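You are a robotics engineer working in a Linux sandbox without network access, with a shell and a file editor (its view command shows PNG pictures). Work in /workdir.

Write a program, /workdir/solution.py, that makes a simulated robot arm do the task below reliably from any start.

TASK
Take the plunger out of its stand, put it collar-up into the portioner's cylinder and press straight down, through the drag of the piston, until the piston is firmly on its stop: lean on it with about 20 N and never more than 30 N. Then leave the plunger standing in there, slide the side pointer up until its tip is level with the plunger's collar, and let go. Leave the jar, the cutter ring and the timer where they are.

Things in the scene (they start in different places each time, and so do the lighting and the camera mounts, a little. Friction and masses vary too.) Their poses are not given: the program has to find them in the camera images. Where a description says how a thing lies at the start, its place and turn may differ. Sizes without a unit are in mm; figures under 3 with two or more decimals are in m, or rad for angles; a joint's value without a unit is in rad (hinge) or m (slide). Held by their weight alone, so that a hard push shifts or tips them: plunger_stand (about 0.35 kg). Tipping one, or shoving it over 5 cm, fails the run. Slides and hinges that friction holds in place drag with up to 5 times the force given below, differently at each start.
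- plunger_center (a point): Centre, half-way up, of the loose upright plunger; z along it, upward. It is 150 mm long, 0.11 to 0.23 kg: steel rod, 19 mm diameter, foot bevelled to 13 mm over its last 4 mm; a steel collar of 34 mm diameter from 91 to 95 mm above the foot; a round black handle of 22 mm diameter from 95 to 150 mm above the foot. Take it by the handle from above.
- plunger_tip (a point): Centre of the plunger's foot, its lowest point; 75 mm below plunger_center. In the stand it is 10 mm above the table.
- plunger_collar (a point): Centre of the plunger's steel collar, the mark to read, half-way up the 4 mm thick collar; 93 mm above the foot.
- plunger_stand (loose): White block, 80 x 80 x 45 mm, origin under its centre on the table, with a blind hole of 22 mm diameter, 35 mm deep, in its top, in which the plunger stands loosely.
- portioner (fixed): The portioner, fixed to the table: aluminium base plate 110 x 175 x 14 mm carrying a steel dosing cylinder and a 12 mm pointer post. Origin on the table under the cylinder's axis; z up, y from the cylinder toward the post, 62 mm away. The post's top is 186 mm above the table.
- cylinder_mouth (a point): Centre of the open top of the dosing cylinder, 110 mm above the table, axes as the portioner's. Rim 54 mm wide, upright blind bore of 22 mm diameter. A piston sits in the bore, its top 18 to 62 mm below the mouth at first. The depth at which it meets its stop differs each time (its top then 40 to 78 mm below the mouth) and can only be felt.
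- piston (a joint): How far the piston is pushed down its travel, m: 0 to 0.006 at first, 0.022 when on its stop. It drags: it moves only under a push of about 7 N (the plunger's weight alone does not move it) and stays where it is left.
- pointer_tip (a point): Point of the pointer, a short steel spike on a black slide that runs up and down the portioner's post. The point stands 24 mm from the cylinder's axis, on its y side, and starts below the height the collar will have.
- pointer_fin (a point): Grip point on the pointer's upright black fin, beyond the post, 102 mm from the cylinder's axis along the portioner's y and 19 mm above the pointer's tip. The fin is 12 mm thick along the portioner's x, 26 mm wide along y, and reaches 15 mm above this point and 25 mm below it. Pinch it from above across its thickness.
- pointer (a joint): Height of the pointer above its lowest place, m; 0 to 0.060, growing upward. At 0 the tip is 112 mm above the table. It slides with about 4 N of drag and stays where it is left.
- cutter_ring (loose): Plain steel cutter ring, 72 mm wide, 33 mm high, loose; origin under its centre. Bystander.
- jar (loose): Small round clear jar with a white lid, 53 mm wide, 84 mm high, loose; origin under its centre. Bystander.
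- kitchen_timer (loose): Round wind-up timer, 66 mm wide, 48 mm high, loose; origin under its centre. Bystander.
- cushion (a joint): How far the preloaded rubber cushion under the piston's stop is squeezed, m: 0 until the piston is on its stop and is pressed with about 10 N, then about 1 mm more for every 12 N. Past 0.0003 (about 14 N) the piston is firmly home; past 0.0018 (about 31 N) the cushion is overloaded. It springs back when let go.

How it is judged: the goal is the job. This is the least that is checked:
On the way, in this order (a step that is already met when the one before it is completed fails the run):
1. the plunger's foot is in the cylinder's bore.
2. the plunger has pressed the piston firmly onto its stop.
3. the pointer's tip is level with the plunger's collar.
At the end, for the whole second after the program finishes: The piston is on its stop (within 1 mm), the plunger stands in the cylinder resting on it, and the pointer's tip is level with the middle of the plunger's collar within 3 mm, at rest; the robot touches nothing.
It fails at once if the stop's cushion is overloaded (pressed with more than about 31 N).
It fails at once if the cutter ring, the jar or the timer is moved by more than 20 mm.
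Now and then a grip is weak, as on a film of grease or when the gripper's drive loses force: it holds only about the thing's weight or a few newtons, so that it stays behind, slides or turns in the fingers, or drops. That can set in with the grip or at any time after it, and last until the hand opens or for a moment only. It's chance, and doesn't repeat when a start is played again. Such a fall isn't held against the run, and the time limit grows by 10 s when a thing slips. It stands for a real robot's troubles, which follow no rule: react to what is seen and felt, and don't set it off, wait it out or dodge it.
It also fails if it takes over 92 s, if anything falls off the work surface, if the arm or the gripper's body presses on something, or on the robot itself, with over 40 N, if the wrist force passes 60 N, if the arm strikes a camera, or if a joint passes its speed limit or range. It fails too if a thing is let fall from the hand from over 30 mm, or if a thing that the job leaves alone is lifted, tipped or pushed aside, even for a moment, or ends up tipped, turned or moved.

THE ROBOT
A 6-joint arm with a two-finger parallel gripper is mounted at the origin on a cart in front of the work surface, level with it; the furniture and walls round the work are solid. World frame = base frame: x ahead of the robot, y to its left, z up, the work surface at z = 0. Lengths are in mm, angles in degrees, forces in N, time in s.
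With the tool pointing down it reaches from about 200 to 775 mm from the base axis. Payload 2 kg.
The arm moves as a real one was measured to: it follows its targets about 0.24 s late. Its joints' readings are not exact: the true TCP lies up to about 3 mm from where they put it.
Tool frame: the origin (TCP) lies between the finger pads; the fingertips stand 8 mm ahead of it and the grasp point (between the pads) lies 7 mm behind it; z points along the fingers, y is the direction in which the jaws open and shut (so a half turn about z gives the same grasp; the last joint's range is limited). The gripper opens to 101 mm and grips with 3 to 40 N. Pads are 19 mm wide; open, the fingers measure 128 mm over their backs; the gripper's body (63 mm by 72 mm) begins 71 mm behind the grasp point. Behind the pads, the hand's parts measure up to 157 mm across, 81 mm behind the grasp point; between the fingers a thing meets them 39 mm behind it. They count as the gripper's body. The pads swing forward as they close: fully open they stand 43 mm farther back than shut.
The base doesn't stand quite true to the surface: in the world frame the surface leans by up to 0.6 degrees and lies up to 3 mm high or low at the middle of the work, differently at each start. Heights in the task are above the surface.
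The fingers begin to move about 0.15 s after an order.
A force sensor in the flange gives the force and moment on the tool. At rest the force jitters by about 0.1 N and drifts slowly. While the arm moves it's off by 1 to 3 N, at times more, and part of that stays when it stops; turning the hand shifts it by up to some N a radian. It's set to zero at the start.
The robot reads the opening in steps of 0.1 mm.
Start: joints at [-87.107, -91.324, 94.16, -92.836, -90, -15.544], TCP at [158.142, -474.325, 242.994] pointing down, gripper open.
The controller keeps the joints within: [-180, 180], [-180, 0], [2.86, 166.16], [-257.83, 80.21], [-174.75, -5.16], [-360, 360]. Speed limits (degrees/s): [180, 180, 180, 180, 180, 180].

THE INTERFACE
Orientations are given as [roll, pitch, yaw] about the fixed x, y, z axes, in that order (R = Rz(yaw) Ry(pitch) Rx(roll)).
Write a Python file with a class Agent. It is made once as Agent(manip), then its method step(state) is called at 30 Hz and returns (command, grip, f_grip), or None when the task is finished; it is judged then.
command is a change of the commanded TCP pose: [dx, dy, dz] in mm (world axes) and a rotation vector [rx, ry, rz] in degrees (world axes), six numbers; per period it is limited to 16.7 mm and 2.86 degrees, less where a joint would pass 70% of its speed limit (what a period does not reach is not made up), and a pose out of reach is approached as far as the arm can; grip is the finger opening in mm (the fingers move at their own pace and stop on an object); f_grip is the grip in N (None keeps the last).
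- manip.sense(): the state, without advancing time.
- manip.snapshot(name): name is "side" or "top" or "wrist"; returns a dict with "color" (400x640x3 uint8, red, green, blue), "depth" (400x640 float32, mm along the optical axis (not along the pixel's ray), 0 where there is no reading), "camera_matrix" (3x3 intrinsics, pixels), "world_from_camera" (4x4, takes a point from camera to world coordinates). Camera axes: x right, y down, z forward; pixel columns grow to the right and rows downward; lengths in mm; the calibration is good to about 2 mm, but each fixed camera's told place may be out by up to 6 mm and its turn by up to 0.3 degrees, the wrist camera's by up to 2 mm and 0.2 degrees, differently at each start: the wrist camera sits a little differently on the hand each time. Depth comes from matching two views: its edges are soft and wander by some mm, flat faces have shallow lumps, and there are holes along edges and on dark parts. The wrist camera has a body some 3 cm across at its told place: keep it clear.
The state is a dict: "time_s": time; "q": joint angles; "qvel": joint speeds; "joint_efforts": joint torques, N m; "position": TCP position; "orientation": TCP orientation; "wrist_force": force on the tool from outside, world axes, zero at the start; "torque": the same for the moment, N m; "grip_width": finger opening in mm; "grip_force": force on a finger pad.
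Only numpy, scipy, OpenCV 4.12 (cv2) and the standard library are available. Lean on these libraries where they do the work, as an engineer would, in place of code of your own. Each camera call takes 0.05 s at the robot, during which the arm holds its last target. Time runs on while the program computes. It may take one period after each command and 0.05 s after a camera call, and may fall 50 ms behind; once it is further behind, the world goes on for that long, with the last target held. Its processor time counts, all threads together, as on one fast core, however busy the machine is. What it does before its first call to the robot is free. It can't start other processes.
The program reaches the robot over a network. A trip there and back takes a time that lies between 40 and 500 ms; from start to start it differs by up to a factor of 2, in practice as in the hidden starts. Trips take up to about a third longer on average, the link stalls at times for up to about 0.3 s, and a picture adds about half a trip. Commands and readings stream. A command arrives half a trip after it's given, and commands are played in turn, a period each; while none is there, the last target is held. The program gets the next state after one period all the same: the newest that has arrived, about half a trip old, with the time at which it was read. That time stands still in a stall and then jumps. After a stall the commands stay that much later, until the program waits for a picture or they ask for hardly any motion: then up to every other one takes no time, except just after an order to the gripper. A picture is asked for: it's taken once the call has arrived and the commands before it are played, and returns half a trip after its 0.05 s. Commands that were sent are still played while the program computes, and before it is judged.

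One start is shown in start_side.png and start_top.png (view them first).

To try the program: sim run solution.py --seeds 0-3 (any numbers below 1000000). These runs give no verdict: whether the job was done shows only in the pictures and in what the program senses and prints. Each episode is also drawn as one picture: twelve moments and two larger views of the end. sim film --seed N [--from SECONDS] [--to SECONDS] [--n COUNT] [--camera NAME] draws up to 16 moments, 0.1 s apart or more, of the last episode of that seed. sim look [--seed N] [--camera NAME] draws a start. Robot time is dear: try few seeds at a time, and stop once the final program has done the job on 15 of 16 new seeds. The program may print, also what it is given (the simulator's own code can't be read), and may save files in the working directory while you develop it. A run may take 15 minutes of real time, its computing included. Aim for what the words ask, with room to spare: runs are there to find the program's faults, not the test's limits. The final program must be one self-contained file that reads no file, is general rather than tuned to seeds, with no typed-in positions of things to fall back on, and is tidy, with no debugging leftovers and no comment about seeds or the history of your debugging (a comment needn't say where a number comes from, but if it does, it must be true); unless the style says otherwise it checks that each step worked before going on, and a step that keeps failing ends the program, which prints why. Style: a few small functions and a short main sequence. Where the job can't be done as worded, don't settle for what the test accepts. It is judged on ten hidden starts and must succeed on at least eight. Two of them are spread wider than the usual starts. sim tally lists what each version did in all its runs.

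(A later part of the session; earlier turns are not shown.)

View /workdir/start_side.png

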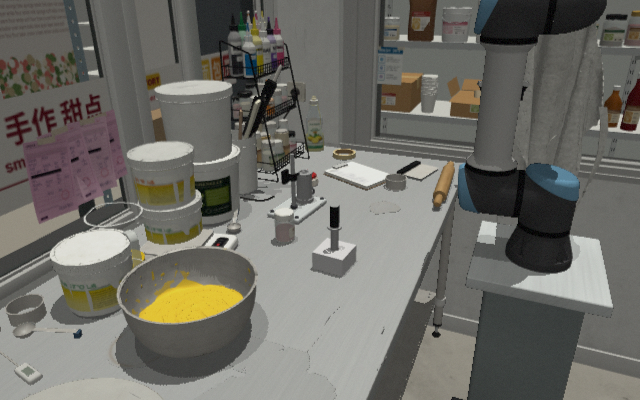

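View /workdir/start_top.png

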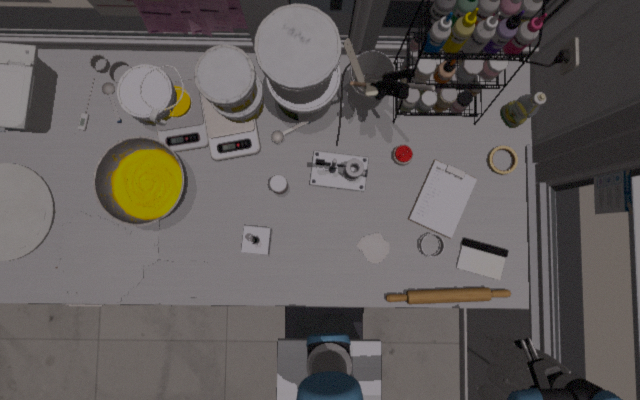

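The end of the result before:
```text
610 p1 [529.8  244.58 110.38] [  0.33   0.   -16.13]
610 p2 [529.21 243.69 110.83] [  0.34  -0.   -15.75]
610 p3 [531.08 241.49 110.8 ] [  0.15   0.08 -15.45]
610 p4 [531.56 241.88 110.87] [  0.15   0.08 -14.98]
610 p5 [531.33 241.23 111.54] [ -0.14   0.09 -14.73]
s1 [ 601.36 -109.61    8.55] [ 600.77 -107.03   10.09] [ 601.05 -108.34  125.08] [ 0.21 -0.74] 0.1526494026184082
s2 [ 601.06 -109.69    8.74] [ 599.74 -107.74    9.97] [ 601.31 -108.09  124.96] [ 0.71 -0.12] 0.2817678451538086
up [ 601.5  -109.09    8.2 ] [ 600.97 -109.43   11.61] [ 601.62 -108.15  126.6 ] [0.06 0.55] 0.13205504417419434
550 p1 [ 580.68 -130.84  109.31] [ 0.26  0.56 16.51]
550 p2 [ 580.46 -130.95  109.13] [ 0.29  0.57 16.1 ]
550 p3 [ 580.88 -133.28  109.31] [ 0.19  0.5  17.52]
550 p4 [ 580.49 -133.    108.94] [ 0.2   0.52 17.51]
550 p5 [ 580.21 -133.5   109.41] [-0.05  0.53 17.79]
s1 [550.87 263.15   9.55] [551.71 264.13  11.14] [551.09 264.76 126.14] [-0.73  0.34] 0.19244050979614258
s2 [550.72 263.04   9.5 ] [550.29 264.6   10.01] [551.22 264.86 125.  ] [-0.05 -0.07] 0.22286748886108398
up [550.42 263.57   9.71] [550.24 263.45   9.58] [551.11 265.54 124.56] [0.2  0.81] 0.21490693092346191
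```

```bash
cd /workdir; cp solution.py vis.py; cat vis.py > ex2.py; cat >> ex2.py <<'E'
import pickle
class Arm:
    def __init__(self, manip):
        self.manip=manip; self.state=manip.sense()
        self.place=np.array(self.state["position"]); self.turn=Rotation.from_euler("xyz",self.state["orientation"],degrees=True)
        self.opening=OPEN; self.shots={}
    def command(self,place,turn=None):
        turn=self.turn if turn is None else turn
        c=np.r_[place-self.place,(turn*self.turn.inv()).as_rotvec(degrees=True)]
        self.place,self.turn=place,turn
        return c,self.opening,GRIP_FORCE
    def wait(self,t):
        for _ in range(round(t/PERIOD)): yield self.command(self.place)
    def move(self,place,turn=None,speed=350):
        p0,R0=self.place,self.turn; d=place-p0; w=np.zeros(3) if turn is None else (turn*R0.inv()).as_rotvec()
        T=max(1.5*np.linalg.norm(d)/speed,1.5*np.degrees(np.linalg.norm(w))/75,np.sqrt(6*np.linalg.norm(d)/1000),PERIOD)
        for u in np.linspace(0,1,int(np.ceil(T/PERIOD))+1)[1:]:
            u=u*u*(3-2*u); yield self.command(p0+u*d,Rotation.from_rotvec(u*w)*R0)
    def look(self,n,k=1):
        yield from self.wait(0.55)
        for i in range(k):
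            sh=self.manip.snapshot('wrist'); sh['tcp']=(self.place,self.turn.as_quat()); self.shots[n+str(i)]=sh
        return View(sh)
def job(a):
    st,po=survey(View(a.manip.snapshot('top')))
    yield from a.move(po.to_world(0,62,CRUISE_H),po.hand)
    yield from a.move(po.to_world(0,62,215))
    v=yield from a.look('mouth',2); m=find_mouth(v,po); pis=find_piston(v,m); print(m.origin,pis,find_pointer(v,m))
    yield from a.move(po.to_world(0,62,240))
    yield from a.move(st.to_world(z=240),m.hand)
    yield from a.move(st.to_world(z=165))
    v=yield from a.look('stand',2); s=find_stand(v,st,m.turn); p=find_plunger(v,s); print(s.origin,p.origin)
    g=p.to_world(z=HOLD); g[2]=s.origin[2]+HOLD
    a.opening=50
    yield from a.move(g+m.up*40); yield from a.move(g)
    a.opening=0
    for i in range(45):
        yield from a.wait(PERIOD); a.log.append(a.state)
    print('w',a.state['grip_width'],a.state['grip_force'],a.state['wrist_force'])
    def held(v):
        gs=Frame(a.place-m.up*HOLD,m.turn); p=find_plunger(v,gs); print(a.state['time_s'],'held',gs.to_local(p.origin).round(2),gs.to_local(p.to_world(z=HOLD)).round(2),a.state['wrist_force'].round(1)); return gs.to_local(p.origin)
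    v=yield from a.look('grip',3); held(v)
    yield from a.move(a.place+m.up*45,speed=100)
    v=yield from a.look('lift',3); held(v)
    yield from a.move(a.place+m.up*150)
    yield from a.move(m.to_world(z=HOLD+95))
    yield from a.move(m.to_world(z=HOLD+12))
    v=yield from a.look('over',3); o=held(v)
    yield from a.move(m.to_world(-o[0],-o[1],HOLD+6)); yield from a.wait(1)
    f0=a.state['wrist_force']; i=0
    while True:
        z=m.to_local(a.state['position'])[2]-HOLD; zc=m.to_local(a.place)[2]-HOLD; F=m.turn.inv().apply(a.state['wrist_force']-f0)
        if i%6==0: print('%.2f zc %.2f z %.2f'%(a.state['time_s'],zc,z),F.round(1),a.state['grip_width'])
        i+=1
        if F[2]>20 or np.hypot(*F[:2])>15 or zc<-90: break
        lead=1.0 if zc<pis-12 else 2 if zc>-5 else 6
        zn=min(zc,max(z-lead,zc-15*PERIOD)); yield a.command(a.place+m.up*(zn-zc))
    for i in range(8):
        yield from a.wait(.2); print(m.to_local(a.state['position'])[2]-HOLD,zc,m.turn.inv().apply(a.state['wrist_force']-f0).round(1))
    yield from a.move(a.place+m.up*1.0)
    v=yield from a.look('home',3); held(v)
    a.opening=OPEN; yield from a.wait(.8)
    v=yield from a.look('free',3); held(v)
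    yield from a.move(a.place+m.turn.apply([0,-35,10]))
    v=yield from a.look('back',3)
    yield from a.move(m.to_world(0,62,130))
    v=yield from a.look('fin',2); print(find_pointer(v,m))
    pickle.dump((a.shots,m.origin,m.turn.as_quat(),s.origin,a.log),open('/workdir/d/ex2_%d.pkl'%m.origin[0],'wb'))
class Agent:
    def __init__(s,m): s.a=Arm(m); s.a.log=[]; s.g=job(s.a)
    def step(s,st):
        s.a.state=st; return next(s.g,None)
E
sim run ex2.py --seeds 2-3
```

```text
seed 2: stopped at 92.01 s: out of time (92.01 s, 0.5 s of it while the program computed)
  peaks (forces smoothed over 0.04 s; joint_speed as a share of its limit): {'wrist_N': 16.72, 'joint_speed': 0.39}
  printed:
    [472.83101469 156.70464521 107.82271067] -55.18868698723549 (np.float64(-0.879839772706581), np.float64(6.249411484360188))
    [566.78733061 -48.31230296   6.73113469] [565.28746792 -44.07875845   7.14774544]
    w 21.5 8.999353051185608 [ 0.05159565 -1.62662013  0.8443523 ]
    12.0333 held [-1.08  0.04  1.02] [ -0.34   0.15 116.01] [-0.2 -1.4  3. ]
    14.0667 held [-1.56 -0.22  0.94] [-5.4000e-01  1.0000e-02  1.1593e+02] [-0.5 -1.  -1.9]
    18.2917 held [-1.47  0.26  0.7 ] [-6.400e-01  5.000e-02  1.157e+02] [-0.5 -0.7 -1. ]
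    20.41 zc 6.00 z 5.91 [0. 0. 0.] 20.5
    20.58 zc 3.89 z 5.90 [-0.1 -0.   0.1] 20.5
    20.80 zc 3.46 z 5.13 [-0.1 -0.3  0.4] 20.5
    21.00 zc 2.16 z 4.07 [-0.2  0.2  0.6] 20.5
    21.21 zc 1.33 z 3.17 [-0.5 -0.   0.9] 20.5
    21.41 zc 0.33 z 2.18 [-0.  -0.1  0.2] 20.5
    21.61 zc -0.60 z 1.24 [-0.1 -0.1  0.5] 20.5
    21.80 zc -1.53 z 0.31 [ 0.  -0.2  0.7] 20.5
    21.99 zc -2.49 z -0.57 [ 0.5 -0.7  0.7] 20.5
    22.19 zc -3.36 z -1.51 [-0.1 -0.1  0.8] 20.5
    22.40 zc -4.35 z -2.57 [ 0.3 -0.6  0.9] 20.5
    22.61 zc -6.05 z -3.55 [-0.1 -1.1  0.4] 20.5
    22.81 zc -9.05 z -4.59 [-0.  -0.4  0.8] 20.5
    23.01 zc -12.05 z -6.61 [-0.4 -0.   1. ] 20.5
    23.20 zc -14.54 z -9.25 [-0.2 -0.2  1.3] 20.5
    23.40 zc -17.54 z -12.11 [-0.5  0.3  1. ] 20.5
    23.61 zc -19.95 z -14.73 [-0.1  0.1  0.9] 20.5
    23.81 zc -22.63 z -17.55 [-0.7 -0.9  1.4] 20.5
    24.00 zc -25.56 z -19.98 [-0.1  0.1  1. ] 20.5
    24.20 zc -27.83 z -22.62 [ 0.3 -0.1  1.3] 20.5
    24.41 zc -30.73 z -25.49 [ 0.1 -0.6  0.8] 20.5
    24.61 zc -33.56 z -27.99 [ 0.3 -0.4  1. ] 20.5
    24.81 zc -35.98 z -30.79 [-0.3 -0.5  0.9] 20.5
    25.01 zc -38.98 z -33.51 [ 0.  -0.2  1. ] 20.5
    25.21 zc -40.13 z -36.14 [ 0.  -0.   0.3] 20.5
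    25.40 zc -43.13 z -38.41 [-0.3 -0.1  0.5] 20.5
    25.61 zc -45.90 z -40.45 [-0.4 -0.3  1.1] 20.5
    25.80 zc -48.63 z -42.97 [ 0.  -0.   0.9] 20.5
    26.01 zc -51.39 z -45.85 [0.3 0.2 1.1] 20.5
    26.18 zc -53.62 z -48.06 [ 0.  -0.9  0.9] 20.5
    26.37 zc -56.56 z -50.69 [-0.5 -0.6  0.1] 20.5
    26.61 zc -57.69 z -53.79 [-0.1 -1.   0.4] 20.5
    26.80 zc -60.69 z -55.29 [-0.9 -1.   5.6] 20.5
    26.98 zc -61.87 z -56.21 [-2.6 -0.9 12. ] 20.5
    27.20 zc -64.20 z -58.94 [-2.2 -0.7 11.6] 20.5
    27.40 zc -66.47 z -60.98 [-2.6 -0.8 12.6] 20.5
    27.61 zc -67.37 z -63.58 [-2.7 -1.1 12.7] 20.5
    27.79 zc -67.37 z -65.55 [-2.5 -0.2 13.1] 20.5
    27.98 zc -67.37 z -66.42 [-2.6 -0.2 12.7] 20.5
    28.19 zc -67.62 z -66.64 [-2.4 -0.2 12.8] 20.5
    28.36 zc -67.72 z -66.72 [-2.8 -0.2 12.7] 20.5
    28.58 zc -67.88 z -66.90 [-2.3 -0.4 12.9] 20.5
    28.81 zc -68.03 z -67.06 [-2.1 -0.4 13.2] 20.5
    28.98 zc -68.17 z -67.18 [-2.2 -0.4 13.1] 20.5
    29.18 zc -68.31 z -67.33 [-2.3 -0.5 13.1] 20.5
    29.41 zc -68.46 z -67.50 [-2.5 -0.6 13.1] 20.5
    29.60 zc -68.61 z -67.64 [-2.9 -0.8 13.3] 20.5
    29.81 zc -68.76 z -67.79 [-2.7 -0.6 13.3] 20.5
    30.00 zc -68.91 z -67.94 [-3.1 -0.8 13.3] 20.5
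    30.20 zc -69.05 z -68.08 [-2.8 -0.7 13.1] 20.5
    30.38 zc -69.19 z -68.21 [-2.9 -0.6 13. ] 20.5
    30.60 zc -69.33 z -68.37 [-2.9 -0.6 13. ] 20.5
    30.63 zc -69.41 z -68.41 [-3.4 -0.8 13. ] 20.5
    30.99 zc -69.59 z -68.60 [-2.9 -1.  12.8] 20.5
    31.21 zc -69.67 z -68.69 [-3.1 -1.  13.1] 20.5
    31.38 zc -69.82 z -68.85 [-2.7 -0.8 13. ] 20.5
    31.60 zc -69.97 z -68.98 [-2.6 -0.6 12.7] 20.5
    31.81 zc -70.14 z -69.15 [-2.8 -0.4 13.1] 20.5
    32.00 zc -70.28 z -69.31 [-3.2 -0.6 12.9] 20.5
    32.21 zc -70.44 z -69.46 [-3.1 -0.4 12.7] 20.5
    32.39 zc -70.60 z -69.61 [-3.3 -0.3 12.4] 20.5
    32.57 zc -70.72 z -69.76 [-3.3 -0.4 12.7] 20.5
    32.80 zc -70.91 z -69.92 [-3.5 -0.6 13. ] 20.5
    33.00 zc -71.03 z -70.07 [-3.2 -0.5 13. ] 20.5
    33.20 zc -71.19 z -70.22 [-3.5 -0.4 13. ] 20.5
    33.41 zc -71.36 z -70.38 [-3.6 -0.6 12.8] 20.5
    33.58 zc -71.49 z -70.51 [-3.9 -0.4 12.9] 20.5
    33.80 zc -71.66 z -70.68 [-3.3 -0.6 13.3] 20.5
    34.00 zc -71.80 z -70.82 [-3.4 -0.8 12.9] 20.5
    34.21 zc -71.97 z -70.99 [-3.2 -0.6 12.8] 20.5
    34.40 zc -72.13 z -71.15 [-3.2 -0.5 12.7] 20.5
    34.59 zc -72.27 z -71.30 [-3.2 -0.4 12.4] 20.5
    34.81 zc -72.43 z -71.44 [-3.1 -0.9 12.6] 20.5
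    35.01 zc -72.59 z -71.61 [-3.5 -0.7 12.4] 20.5
    35.21 zc -72.73 z -71.74 [-3.5 -0.6 12.7] 20.5
    35.41 zc -72.84 z -71.86 [-3.4 -0.9 13.8] 20.5
    35.61 zc -72.93 z -71.94 [-3.5 -1.1 14.7] 20.5
    35.81 zc -73.00 z -72.00 [-3.5 -0.9 15.2] 20.5
    36.01 zc -73.04 z -72.05 [-3.5 -0.7 15.7] 20.5
    36.17 zc -73.09 z -72.09 [-3.8 -0.7 15.8] 20.5
    36.38 zc -73.13 z -72.12 [-3.9 -0.6 16.2] 20.5
    36.61 zc -73.15 z -72.16 [-3.9 -0.7 16.6] 20.5
    36.80 zc -73.16 z -72.17 [-4.  -0.9 16.8] 20.5
    37.01 zc -73.19 z -72.19 [-4.  -0.6 17. ] 20.5
    37.20 zc -73.21 z -72.21 [-4.1 -0.8 17.1] 20.5
    37.41 zc -73.22 z -72.21 [-4.1 -0.9 17.3] 20.5
    37.59 zc -73.22 z -72.23 [-4.  -0.8 17.3] 20.5
    37.80 zc -73.23 z -72.22 [-4.  -0.8 17.7] 20.5
    38.01 zc -73.23 z -72.23 [-4.1 -0.8 17.7] 20.5
    38.20 zc -73.23 z -72.23 [-4.  -0.8 17.4] 20.5
    38.41 zc -73.24 z -72.22 [-4.2 -0.9 17.6] 20.5
    38.61 zc -73.24 z -72.24 [-4.1 -0.7 17.6] 20.5
    38.81 zc -73.24 z -72.24 [-3.9 -0.6 17.7] 20.5
    39.00 zc -73.25 z -72.25 [-4.1 -0.7 17.7] 20.5
    39.19 zc -73.25 z -72.24 [-4.  -0.6 17.7] 20.5
    39.38 zc -73.26 z -72.25 [-4.  -0.8 17.8] 20.5
    39.59 zc -73.26 z -72.24 [-4.  -0.7 17.8] 20.5
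    39.81 zc -73.26 z -72.24 [-4.2 -0.8 17.8] 20.5
    40.01 zc -73.26 z -72.25 [-4.  -0.8 17.6] 20.5
    40.21 zc -73.26 z -72.26 [-4.1 -1.  17.6] 20.5
    40.38 zc -73.26 z -72.25 [-4.2 -0.8 17.8] 20.5
    40.58 zc -73.26 z -72.26 [-4.1 -1.2 17.8] 20.5
    40.81 zc -73.26 z -72.25 [-4.1 -0.9 17.6] 20.5
    41.00 zc -73.26 z -72.25 [-4.  -0.9 17.9] 20.5
    41.19 zc -73.26 z -72.26 [-4.2 -1.  17.9] 20.5
    41.41 zc -73.26 z -72.25 [-4.1 -0.9 17.6] 20.5
    41.61 zc -73.26 z -72.25 [-4.2 -0.7 17.5] 20.5
    41.80 zc -73.26 z -72.26 [-4.1 -0.8 17.6] 20.5
    42.00 zc -73.26 z -72.25 [-4.2 -0.8 17.8] 20.5
    42.20 zc -73.26 z -72.25 [-4.1 -0.8 17.7] 20.5
    42.39 zc -73.27 z -72.25 [-4.2 -0.8 17.6] 20.5
    42.60 zc -73.27 z -72.25 [-4.1 -0.8 17.7] 20.5
    42.79 zc -73.27 z -72.27 [-4.1 -0.9 17.9] 20.5
    43.00 zc -73.27 z -72.26 [-4.2 -1.  17.9] 20.5
    43.21 zc -73.27 z -72.27 [-4.2 -0.7 17.9] 20.5
    43.41 zc -73.27 z -72.26 [-4.2 -0.8 17.7] 20.5
    43.60 zc -73.27 z -72.26 [-4.1 -0.8 17.8] 20.5
    43.79 zc -73.27 z -72.26 [-4.  -1.  17.8] 20.5
    43.99 zc -73.27 z -72.27 [-4.1 -0.7 17.9] 20.5
    44.21 zc -73.27 z -72.26 [-4.  -0.9 17.7] 20.5
    44.38 zc -73.27 z -72.25 [-4.2 -0.8 17.9] 20.5
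    44.61 zc -73.27 z -72.27 [-4.  -1.1 17.9] 20.5
    44.81 zc -73.27 z -72.26 [-4.3 -0.8 17.8] 20.5
    45.01 zc -73.27 z -72.25 [-4.4 -1.  17.8] 20.5
    45.21 zc -73.27 z -72.26 [-4.3 -0.7 17.8] 20.5
    45.40 zc -73.27 z -72.26 [-4.3 -0.8 17.7] 20.5
    45.61 zc -73.27 z -72.26 [-4.2 -0.8 17.9] 20.5
    45.81 zc -73.27 z -72.25 [-4.1 -0.6 17.9] 20.5
    45.99 zc -73.27 z -72.25 [-4.1 -0.7 18. ] 20.5
    46.20 zc -73.27 z -72.26 [-4.1 -0.8 17.8] 20.5
    46.38 zc -73.27 z -72.26 [-4.1 -0.7 17.8] 20.5
    46.59 zc -73.27 z -72.26 [-4.1 -1.  17.6] 20.5
    46.79 zc -73.27 z -72.26 [-4.1 -0.7 17.9] 20.5
    46.99 zc -73.27 z -72.26 [-4.3 -0.8 17.7] 20.5
    47.20 zc -73.27 z -72.26 [-4.2 -0.8 17.9] 20.5
    47.41 zc -73.27 z -72.26 [-4.3 -0.9 17.6] 20.5
    47.61 zc -73.27 z -72.26 [-4.2 -0.8 17.9] 20.5
    47.81 zc -73.27 z -72.26 [-4.1 -1.  17.8] 20.5
    48.00 zc -73.27 z -72.25 [-4.1 -0.9 17.7] 20.5
    48.21 zc -73.27 z -72.27 [-4.1 -0.7 17.7] 20.5
    48.41 zc -73.27 z -72.25 [-4.1 -0.8 17.8] 20.5
    48.60 zc -73.27 z -72.26 [-4.1 -0.8 17.5] 20.5
    48.81 zc -73.27 z -72.26 [-4.1 -0.7 17.9] 20.5
    48.99 zc -73.27 z -72.27 [-4.1 -0.7 17.8] 20.5
    49.21 zc -73.27 z -72.26 [-4.1 -0.8 17.7] 20.5
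    49.40 zc -73.27 z -72.27 [-4.1 -0.7 17.9] 20.5
    49.59 zc -73.27 z -72.27 [-4.  -0.7 17.8] 20.5
    49.81 zc -73.27 z -72.26 [-4.  -0.9 17.5] 20.5
    50.00 zc -73.27 z -72.25 [-4.1 -0.7 17.8] 20.5
    50.21 zc -73.27 z -72.26 [-4.2 -0.8 17.8] 20.5
    50.39 zc -73.27 z -72.26 [-4.2 -0.6 18. ] 20.5
    50.61 zc -73.28 z -72.26 [-4.  -0.8 17.9] 20.5
    50.81 zc -73.28 z -72.26 [-3.9 -0.6 17.7] 20.5
    51.01 zc -73.28 z -72.25 [-4.2 -0.8 17.9] 20.5
    51.21 zc -73.28 z -72.26 [-3.9 -0.6 17.8] 20.5
    51.38 zc -73.28 z -72.27 [-4.1 -0.6 17.9] 20.5
    51.61 zc -73.28 z -72.27 [-4.1 -0.7 17.9] 20.5
    51.81 zc -73.28 z -72.26 [-3.9 -0.5 17.7] 20.5
    52.00 zc -73.28 z -72.26 [-4.3 -0.4 17.8] 20.5
    52.21 zc -73.28 z -72.25 [-4.2 -0.8 17.8] 20.5
    52.41 zc -73.28 z -72.25 [-4.3 -0.6 17.9] 20.5
    52.60 zc -73.28 z -72.26 [-4.3 -0.7 17.9] 20.5
    52.80 zc -73.28 z -72.25 [-3.9 -0.7 17.7] 20.5
    53.01 zc -73.28 z -72.26 [-4.1 -0.8 17.9] 20.5
    53.20 zc -73.28 z -72.27 [-4.  -0.9 17.8] 20.5
    53.41 zc -73.28 z -72.27 [-4.  -0.5 17.7] 20.5
    53.59 zc -73.28 z -72.28 [-4.1 -0.8 17.9] 20.5
    53.81 zc -73.28 z -72.27 [-4.1 -0.5 17.8] 20.5
    54.00 zc -73.28 z -72.27 [-4.  -0.7 17.8] 20.5
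    54.21 zc -73.28 z -72.27 [-4.2 -0.5 17.7] 20.5
    54.41 zc -73.28 z -72.26 [-4.1 -0.7 17.7] 20.5
    54.60 zc -73.28 z -72.26 [-4.1 -0.6 17.8] 20.5
    54.81 zc -73.28 z -72.27 [-4.1 -0.6 17.9] 20.5
    54.99 zc -73.28 z -72.26 [-4.2 -0.6 17.7] 20.5
    55.17 zc -73.28 z -72.27 [-4.1 -0.6 17.8] 20.5
    55.39 zc -73.28 z -72.26 [-4.3 -0.5 17.9] 20.5
    55.59 zc -73.28 z -72.26 [-4.1 -0.5 17.6] 20.5
    55.81 zc -73.28 z -72.27 [-4.2 -0.7 17.9] 20.5
    55.86 zc -73.28 z -72.27 [-4.1 -0.7 18. ] 20.5
    56.21 zc -73.28 z -72.27 [-4.1 -0.5 17.6] 20.5
    56.40 zc -73.28 z -72.26 [-4.1 -0.7 17.8] 20.5
    56.60 zc -73.28 z -72.26 [-4.1 -0.7 17.8] 20.5
    56.78 zc -73.28 z -72.26 [-4.  -0.5 17.7] 20.5
    57.01 zc -73.28 z -72.27 [-4.1 -0.7 17.9] 20.5
    57.21 zc -73.28 z -72.27 [-4.1 -0.4 17.8] 20.5
    57.41 zc -73.28 z -72.27 [-3.9 -0.6 17.9] 20.5
    57.61 zc -73.28 z -72.27 [-4.1 -0.7 17.7] 20.5
    57.79 zc -73.28 z -72.26 [-4.  -0.6 17.7] 20.5
    57.99 zc -73.28 z -72.27 [-4.1 -0.6 17.9] 20.5
    58.21 zc -73.28 z -72.26 [-4.3 -0.4 17.8] 20.5
    58.41 zc -73.28 z -72.27 [-4.  -0.6 17.8] 20.5
    58.59 zc -73.28 z -72.26 [-4.2 -0.6 17.8] 20.5
    58.77 zc -73.28 z -72.26 [-4.2 -0.6 17.6] 20.5
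    59.00 zc -73.28 z -72.27 [-4.1 -0.6 17.8] 20.5
    59.21 zc -73.28 z -72.27 [-4.2 -0.4 17.7] 20.5
    59.38 zc -73.28 z -72.26 [-4.1 -0.7 17.8] 20.5
    59.61 zc -73.28 z -72.27 [-3.9 -0.6 18. ] 20.5
    59.81 zc -73.28 z -72.25 [-4.1 -0.5 17.7] 20.5
    60.01 zc -73.28 z -72.27 [-4.1 -0.5 17.7] 20.5
    60.21 zc -73.28 z -72.25 [-4.  -0.4 18. ] 20.5
    60.41 zc -73.28 z -72.28 [-4.3 -0.7 17.8] 20.5
    60.61 zc -73.28 z -72.28 [-4.2 -0.4 17.7] 20.5
    60.80 zc -73.28 z -72.28 [-4.2 -0.5 17.9] 20.5
    61.00 zc -73.28 z -72.27 [-4.3 -0.6 17.7] 20.5
    61.21 zc -73.28 z -72.27 [-4.  -0.6 17.7] 20.5
    61.41 zc -73.28 z -72.26 [-3.9 -0.6 17.8] 20.5
    61.57 zc -73.28 z -72.27 [-4.  -0.6 17.7] 20.5
    61.80 zc -73.28 z -72.27 [-4.4 -0.6 17.7] 20.5
    62.01 zc -73.28 z -72.26 [-4.1 -0.8 17.7] 20.5
    62.21 zc -73.28 z -72.26 [-4.2 -0.5 17.6] 20.5
    62.39 zc -73.28 z -72.25 [-4.3 -0.6 17.8] 20.5
    62.60 zc -73.28 z -72.27 [-4.2 -0.4 17.8] 20.5
    62.81 zc -73.28 z -72.26 [-4.3 -0.5 17.8] 20.5
    63.00 zc -73.28 z -72.27 [-4.1 -0.6 17.6] 20.5
    63.21 zc -73.28 z -72.27 [-4.2 -0.5 17.8] 20.5
    63.40 zc -73.28 z -72.26 [-4.2 -0.6 17.6] 20.5
    63.57 zc -73.28 z -72.28 [-4.  -0.4 17.8] 20.5
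    63.81 zc -73.28 z -72.26 [-4.3 -0.4 17.8] 20.5
    64.00 zc -73.28 z -72.26 [-4.1 -0.6 17.8] 20.5
    64.21 zc -73.28 z -72.27 [-4.1 -0.4 17.9] 20.5
    64.41 zc -73.28 z -72.27 [-4.2 -0.7 17.6] 20.5
    64.60 zc -73.28 z -72.27 [-4.  -0.8 18. ] 20.5
    64.81 zc -73.28 z -72.28 [-3.9 -0.6 17.7] 20.5
    65.00 zc -73.28 z -72.26 [-3.9 -0.7 17.8] 20.5
    65.21 zc -73.28 z -72.27 [-4.  -0.4 18. ] 20.5
    65.41 zc -73.28 z -72.27 [-4.1 -0.3 17.8] 20.5
    65.58 zc -73.28 z -72.27 [-4.1 -0.3 17.8] 20.5
    65.80 zc -73.28 z -72.28 [-4.2 -0.4 17.9] 20.5
    66.01 zc -73.28 z -72.26 [-4.1 -0.5 18. ] 20.5
    66.21 zc -73.28 z -72.25 [-3.9 -0.7 17.8] 20.5
    66.41 zc -73.28 z -72.26 [-4.  -0.4 17.8] 20.5
    66.60 zc -73.28 z -72.26 [-3.9 -0.3 17.8] 20.5
    66.81 zc -73.28 z -72.27 [-4.1 -0.6 17.7] 20.5
    67.01 zc -73.28 z -72.27 [-3.9 -0.4 17.7] 20.5
    67.19 zc -73.28 z -72.27 [-4.1 -0.6 17.8] 20.5
    67.40 zc -73.28 z -72.27 [-3.9 -0.6 17.7] 20.5
    67.61 zc -73.28 z -72.27 [-4.3 -0.7 18. ] 20.5
    67.80 zc -73.28 z -72.27 [-4.2 -0.5 17.6] 20.5
    68.00 zc -73.28 z -72.26 [-4.2 -0.6 17.7] 20.5
    68.19 zc -73.28 z -72.26 [-4.  -0.8 17.7] 20.5
    68.41 zc -73.28 z -72.27 [-3.8 -0.5 17.9] 20.5
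    68.58 zc -73.28 z -72.27 [-4.  -0.4 17.8] 20.5
    68.81 zc -73.28 z -72.27 [-4.  -0.5 18. ] 20.5
    69.01 zc -73.28 z -72.27 [-4.1 -0.6 17.6] 20.5
    69.20 zc -73.28 z -72.27 [-4.  -0.4 17.9] 20.5
    69.41 zc -73.28 z -72.27 [-4.3 -0.6 17.8] 20.5
    69.61 zc -73.28 z -72.27 [-4.3 -0.5 17.9] 20.5
    69.78 zc -73.28 z -72.28 [-4.1 -0.5 17.8] 20.5
    70.01 zc -73.28 z -72.26 [-3.9 -0.5 18. ] 20.5
    70.21 zc -73.28 z -72.27 [-4.1 -0.4 17.8] 20.5
    70.41 zc -73.28 z -72.26 [-4.2 -0.4 17.8] 20.5
    70.58 zc -73.28 z -72.28 [-4.2 -0.7 17.9] 20.5
    70.81 zc -73.28 z -72.27 [-4.3 -0.8 17.9] 20.5
    71.01 zc -73.28 z -72.26 [-4.1 -0.6 18.2] 20.5
    71.21 zc -73.28 z -72.27 [-4.1 -0.4 18. ] 20.5
    71.41 zc -73.28 z -72.28 [-4.  -0.5 17.9] 20.5
    71.59 zc -73.28 z -72.26 [-4.  -0.4 18. ] 20.5
    71.81 zc -73.28 z -72.27 [-4.3 -0.5 18. ] 20.5
    71.99 zc -73.28 z -72.27 [-4.1 -0.4 17.8] 20.5
    72.20 zc -73.28 z -72.27 [-4.  -0.5 18.3] 20.5
    72.40 zc -73.28 z -72.27 [-4.  -0.5 18.3] 20.5
    72.61 zc -73.28 z -72.26 [-4.  -0.6 18.3] 20.5
    72.81 zc -73.28 z -72.27 [-3.9 -0.5 18.2] 20.5
    73.01 zc -73.28 z -72.26 [-4.1 -0.4 18.2] 20.5
    73.21 zc -73.28 z -72.27 [-3.9 -0.4 18.2] 20.5
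    73.39 zc -73.28 z -72.27 [-4.1 -0.5 18.2] 20.5
    73.58 zc -73.28 z -72.28 [-4.1 -0.5 18.3] 20.5
    73.78 zc -73.28 z -72.26 [-4.2 -0.1 18.2] 20.5
    74.00 zc -73.28 z -72.28 [-4.  -0.5 18.3] 20.5
    74.21 zc -73.28 z -72.27 [-4.  -0.3 18.4] 20.5
    74.41 zc -73.28 z -72.26 [-4.1 -0.6 18.3] 20.5
    74.60 zc -73.28 z -72.26 [-3.9 -0.4 18.3] 20.5
    74.81 zc -73.28 z -72.27 [-4.  -0.4 18.4] 20.5
    75.00 zc -73.28 z -72.28 [-4.1 -0.6 18.4] 20.5
    75.20 zc -73.28 z -72.27 [-4.1 -0.3 18.3] 20.5
    75.40 zc -73.28 z -72.26 [-4.1 -0.5 18.3] 20.5
    75.60 zc -73.28 z -72.27 [-4.3 -0.4 18.3] 20.5
    75.79 zc -73.28 z -72.26 [-4.3 -0.5 18.2] 20.5
    76.01 zc -73.28 z -72.27 [-4.2 -0.5 18.4] 20.5
    76.21 zc -73.28 z -72.27 [-4.2 -0.6 18.4] 20.5
    76.33 zc -73.28 z -72.26 [-4.3 -0.6 18.3] 20.5
< truncated lines 291-459 >
... 0.8 12.6] 20.625
    36.04 zc -55.58 z -54.60 [-3.   0.8 12.7] 20.625
    36.24 zc -55.71 z -54.72 [-3.   0.9 12.3] 20.625
    36.44 zc -55.82 z -54.86 [-3.4  0.9 12.7] 20.625
    36.62 zc -55.94 z -54.97 [-3.4  1.1 12.6] 20.625
    36.84 zc -56.07 z -55.09 [-3.4  1.  12.6] 20.625
    36.95 zc -56.16 z -55.16 [-3.2  0.9 12.4] 20.625
    37.24 zc -56.30 z -55.33 [-3.1  1.1 12.8] 20.625
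    37.42 zc -56.38 z -55.40 [-3.   0.6 12.8] 20.625
    37.63 zc -56.52 z -55.55 [-3.   0.8 12.7] 20.625
    37.84 zc -56.63 z -55.67 [-3.1  0.7 12.7] 20.625
    38.04 zc -56.77 z -55.79 [-3.1  0.9 12.8] 20.625
    38.23 zc -56.90 z -55.90 [-3.1  0.5 12.7] 20.625
    38.43 zc -57.02 z -56.04 [-3.3  0.5 12.5] 20.625
    38.63 zc -57.13 z -56.17 [-3.2  0.4 12.9] 20.625
    38.83 zc -57.27 z -56.28 [-3.   0.4 12.9] 20.625
    39.04 zc -57.39 z -56.41 [-3.3  0.5 13. ] 20.625
    39.23 zc -57.50 z -56.53 [-3.3  0.7 12.9] 20.625
    39.44 zc -57.59 z -56.61 [-3.   0.6 14. ] 20.625
    39.61 zc -57.66 z -56.65 [-3.5  0.9 14.7] 20.625
    39.84 zc -57.71 z -56.71 [-3.6  0.9 15.2] 20.625
    40.03 zc -57.76 z -56.76 [-3.7  0.7 15.9] 20.625
    40.24 zc -57.78 z -56.77 [-3.7  0.8 15.7] 20.625
    40.44 zc -57.80 z -56.81 [-3.7  0.9 15.9] 20.625
    40.63 zc -57.83 z -56.83 [-4.   0.8 16.3] 20.625
    40.83 zc -57.83 z -56.84 [-4.   1.  16.4] 20.625
    41.02 zc -57.85 z -56.84 [-3.9  0.8 16.5] 20.625
    41.24 zc -57.85 z -56.85 [-4.1  0.8 16.6] 20.625
    41.43 zc -57.86 z -56.86 [-4.   0.9 16.2] 20.625
    41.64 zc -57.87 z -56.87 [-4.1  0.9 16.7] 20.625
    41.84 zc -57.87 z -56.86 [-4.   0.9 16.6] 20.625
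    42.01 zc -57.87 z -56.88 [-4.1  0.9 16.8] 20.625
    42.24 zc -57.88 z -56.88 [-4.2  0.6 16.8] 20.625
    42.42 zc -57.88 z -56.88 [-4.   0.9 16.9] 20.625
    42.63 zc -57.88 z -56.87 [-4.1  0.9 16.9] 20.625
    42.84 zc -57.88 z -56.87 [-4.2  0.8 16.8] 20.625
    43.03 zc -57.88 z -56.88 [-4.2  0.9 16.9] 20.625
    43.23 zc -57.88 z -56.87 [-4.   0.9 16.7] 20.625
    43.44 zc -57.88 z -56.89 [-4.   0.7 16.8] 20.625
    43.63 zc -57.89 z -56.87 [-4.3  0.7 16.9] 20.625
    43.83 zc -57.89 z -56.89 [-4.1  0.6 16.8] 20.625
    44.03 zc -57.89 z -56.88 [-4.2  1.  16.9] 20.625
    44.24 zc -57.89 z -56.88 [-4.4  0.9 16.8] 20.625
    44.43 zc -57.89 z -56.89 [-4.2  0.8 16.8] 20.625
    44.64 zc -57.89 z -56.89 [-4.2  1.1 16.7] 20.625
    44.83 zc -57.89 z -56.88 [-4.3  0.8 16.8] 20.625
    45.04 zc -57.89 z -56.89 [-4.2  1.  16.9] 20.625
    45.24 zc -57.89 z -56.89 [-4.3  0.8 16.9] 20.625
    45.43 zc -57.89 z -56.89 [-4.4  0.9 16.7] 20.625
    45.62 zc -57.89 z -56.87 [-4.   1.  16.6] 20.625
    45.84 zc -57.89 z -56.88 [-4.2  1.  16.6] 20.625
    46.02 zc -57.89 z -56.88 [-4.1  1.1 16.8] 20.625
    46.24 zc -57.90 z -56.88 [-4.1  1.  16.9] 20.625
    46.43 zc -57.90 z -56.90 [-4.1  0.8 16.8] 20.625
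    46.64 zc -57.90 z -56.88 [-4.   0.8 16.7] 20.625
    46.84 zc -57.90 z -56.89 [-4.2  0.9 16.7] 20.625
    47.04 zc -57.90 z -56.89 [-4.   0.7 16.9] 20.625
    47.24 zc -57.90 z -56.89 [-4.3  1.2 16.7] 20.625
    47.42 zc -57.91 z -56.89 [-4.4  0.9 16.9] 20.625
    47.61 zc -57.91 z -56.89 [-4.3  1.  16.9] 20.625
    47.84 zc -57.91 z -56.90 [-4.1  0.7 16.6] 20.625
    48.04 zc -57.91 z -56.90 [-4.3  0.8 16.9] 20.625
    48.24 zc -57.91 z -56.90 [-4.2  0.9 16.8] 20.625
    48.44 zc -57.91 z -56.90 [-4.   0.9 16.8] 20.625
    48.63 zc -57.91 z -56.88 [-4.2  1.  16.8] 20.625
    48.82 zc -57.91 z -56.90 [-4.2  1.1 16.8] 20.625
    49.04 zc -57.91 z -56.89 [-4.2  1.2 16.9] 20.625
    49.23 zc -57.91 z -56.89 [-4.1  1.  16.9] 20.625
    49.44 zc -57.91 z -56.89 [-4.   0.7 16.7] 20.625
    49.64 zc -57.91 z -56.90 [-4.1  0.9 16.9] 20.625
    49.84 zc -57.91 z -56.89 [-4.2  0.8 17. ] 20.625
    50.04 zc -57.91 z -56.90 [-4.2  0.8 16.8] 20.625
    50.24 zc -57.91 z -56.89 [-4.1  0.8 17.2] 20.625
    50.44 zc -57.91 z -56.90 [-4.2  1.1 16.8] 20.625
    50.64 zc -57.91 z -56.88 [-4.1  0.9 16.8] 20.625
    50.83 zc -57.91 z -56.90 [-4.2  0.9 16.9] 20.625
    51.03 zc -57.91 z -56.90 [-4.4  1.1 16.9] 20.625
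    51.24 zc -57.91 z -56.90 [-4.1  1.1 17. ] 20.625
    51.42 zc -57.91 z -56.90 [-4.3  1.  16.9] 20.625
    51.64 zc -57.91 z -56.88 [-4.1  1.1 16.9] 20.625
    51.84 zc -57.91 z -56.90 [-4.2  0.9 16.8] 20.625
    52.04 zc -57.91 z -56.90 [-4.2  0.9 16.8] 20.625
    52.24 zc -57.91 z -56.90 [-3.9  1.  16.9] 20.625
    52.42 zc -57.91 z -56.89 [-4.4  1.  16.7] 20.625
    52.63 zc -57.91 z -56.89 [-4.2  1.  16.9] 20.625
    52.83 zc -57.91 z -56.89 [-4.1  1.  17. ] 20.625
    53.03 zc -57.91 z -56.88 [-4.3  1.1 16.6] 20.625
    53.23 zc -57.91 z -56.90 [-4.2  1.  16.8] 20.625
    53.44 zc -57.91 z -56.90 [-4.1  0.9 16.8] 20.625
    53.62 zc -57.91 z -56.88 [-4.3  1.1 16.8] 20.625
    53.84 zc -57.91 z -56.89 [-4.2  1.  16.7] 20.625
    54.03 zc -57.91 z -56.89 [-4.1  1.  16.7] 20.625
    54.23 zc -57.91 z -56.90 [-4.   0.8 16.9] 20.625
    54.44 zc -57.91 z -56.88 [-4.1  0.9 16.9] 20.625
    54.62 zc -57.91 z -56.89 [-4.1  1.  17.1] 20.625
    54.84 zc -57.91 z -56.89 [-4.2  1.  17.2] 20.625
    55.04 zc -57.91 z -56.88 [-4.2  0.8 16.8] 20.625
    55.23 zc -57.91 z -56.90 [-4.2  0.8 16.8] 20.625
    55.44 zc -57.91 z -56.89 [-4.4  1.  16.9] 20.625
    55.63 zc -57.91 z -56.90 [-4.3  0.8 16.9] 20.625
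    55.84 zc -57.91 z -56.89 [-4.2  1.  17.1] 20.625
    56.03 zc -57.91 z -56.90 [-4.1  1.  17.1] 20.625
    56.24 zc -57.91 z -56.90 [-4.1  1.1 17. ] 20.625
    56.44 zc -57.91 z -56.90 [-4.2  1.1 17. ] 20.625
    56.64 zc -57.91 z -56.89 [-4.   1.  16.9] 20.625
    56.84 zc -57.91 z -56.90 [-4.1  1.2 16.8] 20.625
    57.03 zc -57.91 z -56.89 [-4.3  0.9 17. ] 20.625
    57.22 zc -57.91 z -56.89 [-4.1  0.9 16.8] 20.625
    57.43 zc -57.91 z -56.90 [-4.2  0.9 17.1] 20.625
    57.64 zc -57.91 z -56.89 [-4.3  0.8 17.2] 20.625
    57.84 zc -57.91 z -56.90 [-4.1  1.  16.6] 20.625
    58.04 zc -57.91 z -56.89 [-3.8  0.9 16.9] 20.625
    58.24 zc -57.91 z -56.90 [-4.2  0.9 17. ] 20.625
    58.44 zc -57.91 z -56.89 [-4.   0.9 17.1] 20.625
    58.55 zc -57.91 z -56.89 [-4.1  0.9 17. ] 20.625
    58.84 zc -57.91 z -56.89 [-4.3  1.  17. ] 20.625
    59.04 zc -57.91 z -56.88 [-4.3  0.8 16.8] 20.625
    59.24 zc -57.91 z -56.89 [-4.3  1.1 17. ] 20.625
    59.43 zc -57.91 z -56.89 [-4.3  1.  16.8] 20.625
    59.63 zc -57.91 z -56.90 [-4.1  1.1 16.8] 20.625
    59.82 zc -57.91 z -56.89 [-4.3  1.  17. ] 20.625
    60.02 zc -57.91 z -56.90 [-4.6  1.  16.9] 20.625
    60.23 zc -57.91 z -56.90 [-4.4  1.  16.9] 20.625
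    60.42 zc -57.91 z -56.90 [-4.3  0.9 16.9] 20.625
    60.63 zc -57.91 z -56.90 [-4.1  1.2 16.8] 20.625
    60.83 zc -57.91 z -56.89 [-4.3  1.  16.9] 20.625
    61.04 zc -57.91 z -56.90 [-4.3  0.8 16.8] 20.625
    61.22 zc -57.91 z -56.89 [-4.2  0.9 17. ] 20.625
    61.35 zc -57.91 z -56.90 [-4.3  0.9 16.8] 20.625
    61.63 zc -57.91 z -56.89 [-4.2  0.9 17.1] 20.625
    61.83 zc -57.91 z -56.90 [-4.4  1.  16.7] 20.625
    62.02 zc -57.91 z -56.90 [-4.   1.  16.8] 20.625
    62.23 zc -57.91 z -56.89 [-4.3  0.9 16.8] 20.625
    62.42 zc -57.91 z -56.89 [-4.2  0.8 17. ] 20.625
    62.64 zc -57.91 z -56.88 [-4.3  1.2 17.1] 20.625
    62.84 zc -57.91 z -56.91 [-4.3  0.8 17. ] 20.625
    63.04 zc -57.91 z -56.89 [-4.2  1.  16.8] 20.625
    63.24 zc -57.91 z -56.89 [-4.2  1.1 16.9] 20.625
    63.44 zc -57.91 z -56.89 [-4.2  1.  17.1] 20.625
    63.62 zc -57.91 z -56.89 [-4.5  0.9 17. ] 20.625
    63.83 zc -57.91 z -56.89 [-4.3  1.2 16.9] 20.625
    64.04 zc -57.91 z -56.88 [-4.3  0.9 16.8] 20.625
    64.24 zc -57.91 z -56.91 [-4.2  1.  16.8] 20.625
    64.44 zc -57.91 z -56.89 [-4.4  1.2 16.9] 20.625
    64.64 zc -57.91 z -56.89 [-4.3  1.  16.7] 20.625
    64.84 zc -57.91 z -56.89 [-4.6  1.  17. ] 20.625
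    65.04 zc -57.91 z -56.88 [-4.4  0.9 16.9] 20.625
    65.24 zc -57.91 z -56.90 [-4.1  1.  17. ] 20.625
    65.42 zc -57.91 z -56.89 [-4.5  0.9 16.9] 20.625
    65.63 zc -57.91 z -56.89 [-4.2  0.7 16.7] 20.625
    65.83 zc -57.91 z -56.90 [-4.2  1.  16.8] 20.625
    66.02 zc -57.91 z -56.89 [-4.3  1.  17.1] 20.625
    66.24 zc -57.91 z -56.89 [-4.3  1.2 16.8] 20.625
    66.42 zc -57.91 z -56.88 [-4.2  1.  16.8] 20.625
    66.64 zc -57.91 z -56.89 [-4.3  0.9 16.8] 20.625
    66.83 zc -57.91 z -56.91 [-4.3  0.8 17.1] 20.625
    67.03 zc -57.91 z -56.90 [-4.4  1.  16.8] 20.625
    67.24 zc -57.91 z -56.89 [-4.1  1.1 16.9] 20.625
    67.43 zc -57.91 z -56.89 [-4.3  1.  17. ] 20.625
    67.46 zc -57.91 z -56.89 [-4.1  0.8 16.9] 20.625
    67.84 zc -57.91 z -56.90 [-4.2  0.8 17. ] 20.625
    68.04 zc -57.91 z -56.90 [-4.4  0.9 17.1] 20.625
    68.22 zc -57.91 z -56.88 [-4.2  1.1 16.7] 20.625
    68.44 zc -57.91 z -56.90 [-4.3  1.  17.1] 20.625
    68.64 zc -57.91 z -56.90 [-4.6  1.  17.1] 20.625
    68.84 zc -57.91 z -56.89 [-4.1  1.  16.8] 20.625
    69.04 zc -57.91 z -56.90 [-4.1  1.1 17.1] 20.625
    69.24 zc -57.91 z -56.90 [-4.4  0.7 17.1] 20.625
    69.43 zc -57.91 z -56.90 [-4.3  1.1 16.7] 20.625
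    69.63 zc -57.91 z -56.89 [-4.3  0.9 16.8] 20.625
    69.84 zc -57.91 z -56.89 [-4.3  0.6 16.7] 20.625
    70.01 zc -57.91 z -56.89 [-4.   1.2 16.8] 20.625
    70.23 zc -57.91 z -56.89 [-4.3  0.9 16.7] 20.625
    70.41 zc -57.91 z -56.90 [-4.1  0.8 16.9] 20.625
    70.63 zc -57.91 z -56.88 [-4.3  1.  16.7] 20.625
    70.84 zc -57.91 z -56.89 [-4.3  0.9 17. ] 20.625
    71.04 zc -57.91 z -56.89 [-4.2  1.2 16.7] 20.625
    71.24 zc -57.91 z -56.91 [-4.3  0.8 16.9] 20.625
    71.44 zc -57.91 z -56.89 [-4.2  1.1 16.9] 20.625
    71.63 zc -57.91 z -56.89 [-4.2  0.8 16.6] 20.625
    71.79 zc -57.91 z -56.89 [-4.   0.7 16.7] 20.625
    72.04 zc -57.91 z -56.90 [-4.3  0.9 17. ] 20.625
    72.22 zc -57.91 z -56.90 [-4.3  1.  17.2] 20.625
    72.42 zc -57.91 z -56.88 [-4.3  1.1 16.9] 20.625
    72.64 zc -57.91 z -56.90 [-4.1  0.8 17.2] 20.625
    72.83 zc -57.91 z -56.89 [-4.2  0.7 16.8] 20.625
    73.03 zc -57.91 z -56.88 [-4.1  1.  17.1] 20.625
    73.24 zc -57.91 z -56.90 [-4.   1.  17.1] 20.625
    73.43 zc -57.91 z -56.90 [-4.3  0.7 16.9] 20.625
    73.62 zc -57.91 z -56.89 [-4.2  0.9 16.8] 20.625
    73.84 zc -57.91 z -56.90 [-4.2  0.7 16.9] 20.625
    74.03 zc -57.91 z -56.89 [-4.2  0.7 16.7] 20.625
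    74.24 zc -57.91 z -56.90 [-4.2  0.7 16.7] 20.625
    74.44 zc -57.91 z -56.89 [-4.4  0.6 16.9] 20.625
    74.61 zc -57.91 z -56.90 [-4.2  0.7 17. ] 20.625
    74.82 zc -57.91 z -56.90 [-4.3  0.7 17.1] 20.625
    75.03 zc -57.91 z -56.90 [-4.4  0.7 16.8] 20.625
    75.23 zc -57.91 z -56.89 [-4.3  0.7 16.8] 20.625
    75.44 zc -57.91 z -56.90 [-4.1  0.8 17.1] 20.625
    75.63 zc -57.91 z -56.89 [-4.4  0.7 17. ] 20.625
    75.84 zc -57.91 z -56.91 [-4.5  0.7 17. ] 20.625
    76.03 zc -57.91 z -56.89 [-4.3  0.7 16.9] 20.625
    76.23 zc -57.91 z -56.89 [-4.3  0.7 16.9] 20.625
    76.44 zc -57.91 z -56.89 [-4.4  0.7 16.9] 20.625
    76.63 zc -57.91 z -56.90 [-4.3  0.7 17.1] 20.625
    76.84 zc -57.91 z -56.90 [-4.4  0.5 17. ] 20.625
    77.03 zc -57.91 z -56.89 [-4.2  0.9 17. ] 20.625
    77.22 zc -57.91 z -56.91 [-4.3  0.9 17. ] 20.625
    77.44 zc -57.91 z -56.89 [-4.5  0.6 17. ] 20.625
    77.63 zc -57.91 z -56.90 [-4.4  0.8 16.9] 20.625
    77.83 zc -57.91 z -56.91 [-4.5  0.8 17. ] 20.625
    78.04 zc -57.91 z -56.90 [-4.3  0.7 17. ] 20.625
    78.24 zc -57.91 z -56.89 [-4.7  0.7 16.9] 20.625
    78.41 zc -57.91 z -56.90 [-4.5  0.9 17. ] 20.625
    78.63 zc -57.91 z -56.89 [-4.5  1.  16.9] 20.625
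    78.83 zc -57.91 z -56.88 [-4.4  0.6 17.1] 20.625
    79.04 zc -57.91 z -56.89 [-4.6  0.7 16.9] 20.625
    79.23 zc -57.91 z -56.89 [-4.3  0.6 17.2] 20.625
    79.44 zc -57.91 z -56.89 [-4.3  0.8 17. ] 20.625
    79.62 zc -57.91 z -56.90 [-4.5  0.7 16.9] 20.625
    79.84 zc -57.91 z -56.91 [-4.3  0.6 17. ] 20.625
    80.04 zc -57.91 z -56.89 [-4.5  0.9 17. ] 20.625
    80.24 zc -57.91 z -56.90 [-4.5  0.7 16.9] 20.625
    80.44 zc -57.91 z -56.89 [-4.7  0.7 17. ] 20.625
    80.64 zc -57.91 z -56.89 [-4.6  0.7 16.9] 20.625
    80.84 zc -57.91 z -56.88 [-4.4  0.7 17. ] 20.625
    81.03 zc -57.91 z -56.89 [-4.7  0.6 16.7] 20.625
    81.24 zc -57.91 z -56.89 [-4.6  0.7 16.7] 20.625
    81.44 zc -57.91 z -56.89 [-4.5  0.7 16.7] 20.625
    81.63 zc -57.91 z -56.89 [-4.6  0.7 16.9] 20.625
    81.84 zc -57.91 z -56.89 [-4.5  0.7 16.8] 20.625
    82.04 zc -57.91 z -56.89 [-4.5  0.9 16.8] 20.625
    82.24 zc -57.91 z -56.89 [-4.7  0.7 16.8] 20.625
    82.44 zc -57.91 z -56.89 [-4.6  0.8 16.7] 20.625
    82.64 zc -57.91 z -56.89 [-4.7  0.6 16.8] 20.625
    82.83 zc -57.91 z -56.89 [-4.7  0.6 16.9] 20.625
    83.03 zc -57.91 z -56.90 [-4.8  0.6 16.7] 20.625
    83.17 zc -57.91 z -56.90 [-4.6  0.6 16.7] 20.625
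    83.43 zc -57.91 z -56.90 [-4.8  0.7 16.8] 20.625
    83.64 zc -57.91 z -56.89 [-4.7  0.7 16.4] 20.625
    83.84 zc -57.91 z -56.90 [-4.7  0.7 16.6] 20.625
    83.89 zc -57.91 z -56.89 [-4.6  0.6 16.7] 20.625
    84.21 zc -57.91 z -56.89 [-4.7  0.8 16.7] 20.625
    84.44 zc -57.91 z -56.89 [-4.8  0.8 16.7] 20.625
    84.64 zc -57.91 z -56.88 [-4.8  0.7 16.9] 20.625
    84.83 zc -57.91 z -56.89 [-4.6  0.8 17. ] 20.625
    85.04 zc -57.91 z -56.90 [-5.1  0.9 16.7] 20.625
    85.24 zc -57.91 z -56.89 [-4.8  0.8 16.7] 20.625
    85.44 zc -57.91 z -56.89 [-4.8  0.7 16.8] 20.625
    85.63 zc -57.91 z -56.89 [-4.9  0.8 16.8] 20.625
    85.84 zc -57.91 z -56.89 [-4.6  1.1 16.8] 20.625
    86.03 zc -57.91 z -56.89 [-4.9  0.8 16.7] 20.625
    86.22 zc -57.91 z -56.89 [-4.9  0.7 16.7] 20.625
    86.42 zc -57.91 z -56.90 [-4.7  0.9 17. ] 20.625
    86.64 zc -57.91 z -56.90 [-4.8  1.  17. ] 20.625
    86.83 zc -57.91 z -56.89 [-5.1  0.8 16.8] 20.625
    87.04 zc -57.91 z -56.90 [-4.7  0.6 16.8] 20.625
    87.22 zc -57.91 z -56.90 [-4.8  0.9 16.7] 20.625
    87.44 zc -57.91 z -56.90 [-4.9  0.8 17. ] 20.625
    87.62 zc -57.91 z -56.91 [-4.8  0.9 17. ] 20.625
    87.83 zc -57.91 z -56.88 [-5.   0.7 16.9] 20.625
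    88.03 zc -57.91 z -56.89 [-5.1  1.  16.7] 20.625
    88.24 zc -57.91 z -56.89 [-5.1  1.1 16.9] 20.625
    88.35 zc -57.91 z -56.89 [-4.7  1.  16.6] 20.625
    88.64 zc -57.91 z -56.89 [-4.8  0.8 16.9] 20.625
    88.84 zc -57.91 z -56.89 [-4.9  0.9 16.8] 20.625
    89.04 zc -57.91 z -56.90 [-4.6  1.2 17. ] 20.625
    89.24 zc -57.91 z -56.90 [-4.7  0.8 16.8] 20.625
    89.44 zc -57.91 z -56.89 [-4.9  1.1 16.8] 20.625
    89.64 zc -57.91 z -56.90 [-4.6  1.1 16.8] 20.625
    89.83 zc -57.91 z -56.89 [-4.7  1.  16.8] 20.625
    90.04 zc -57.91 z -56.89 [-4.9  1.1 16.8] 20.625
    90.23 zc -57.91 z -56.89 [-5.   1.1 17. ] 20.625
    90.40 zc -57.91 z -56.90 [-4.8  1.1 16.9] 20.625
    90.64 zc -57.91 z -56.90 [-4.5  0.8 17. ] 20.625
    90.83 zc -57.91 z -56.89 [-4.8  1.  17. ] 20.625
    91.04 zc -57.91 z -56.90 [-4.7  1.  16.8] 20.625
    91.24 zc -57.91 z -56.90 [-4.9  0.9 16.8] 20.625
    91.43 zc -57.91 z -56.90 [-4.8  1.1 17. ] 20.625
    91.47 zc -57.91 z -56.89 [-4.8  0.9 17. ] 20.625
    91.84 zc -57.91 z -56.90 [-4.6  1.  16.9] 20.625
seed 2 drawn, picture: /workdir/pics/film_9_2.png
seed 3 drawn, picture: /workdir/pics/film_9_3.png
2 run
```

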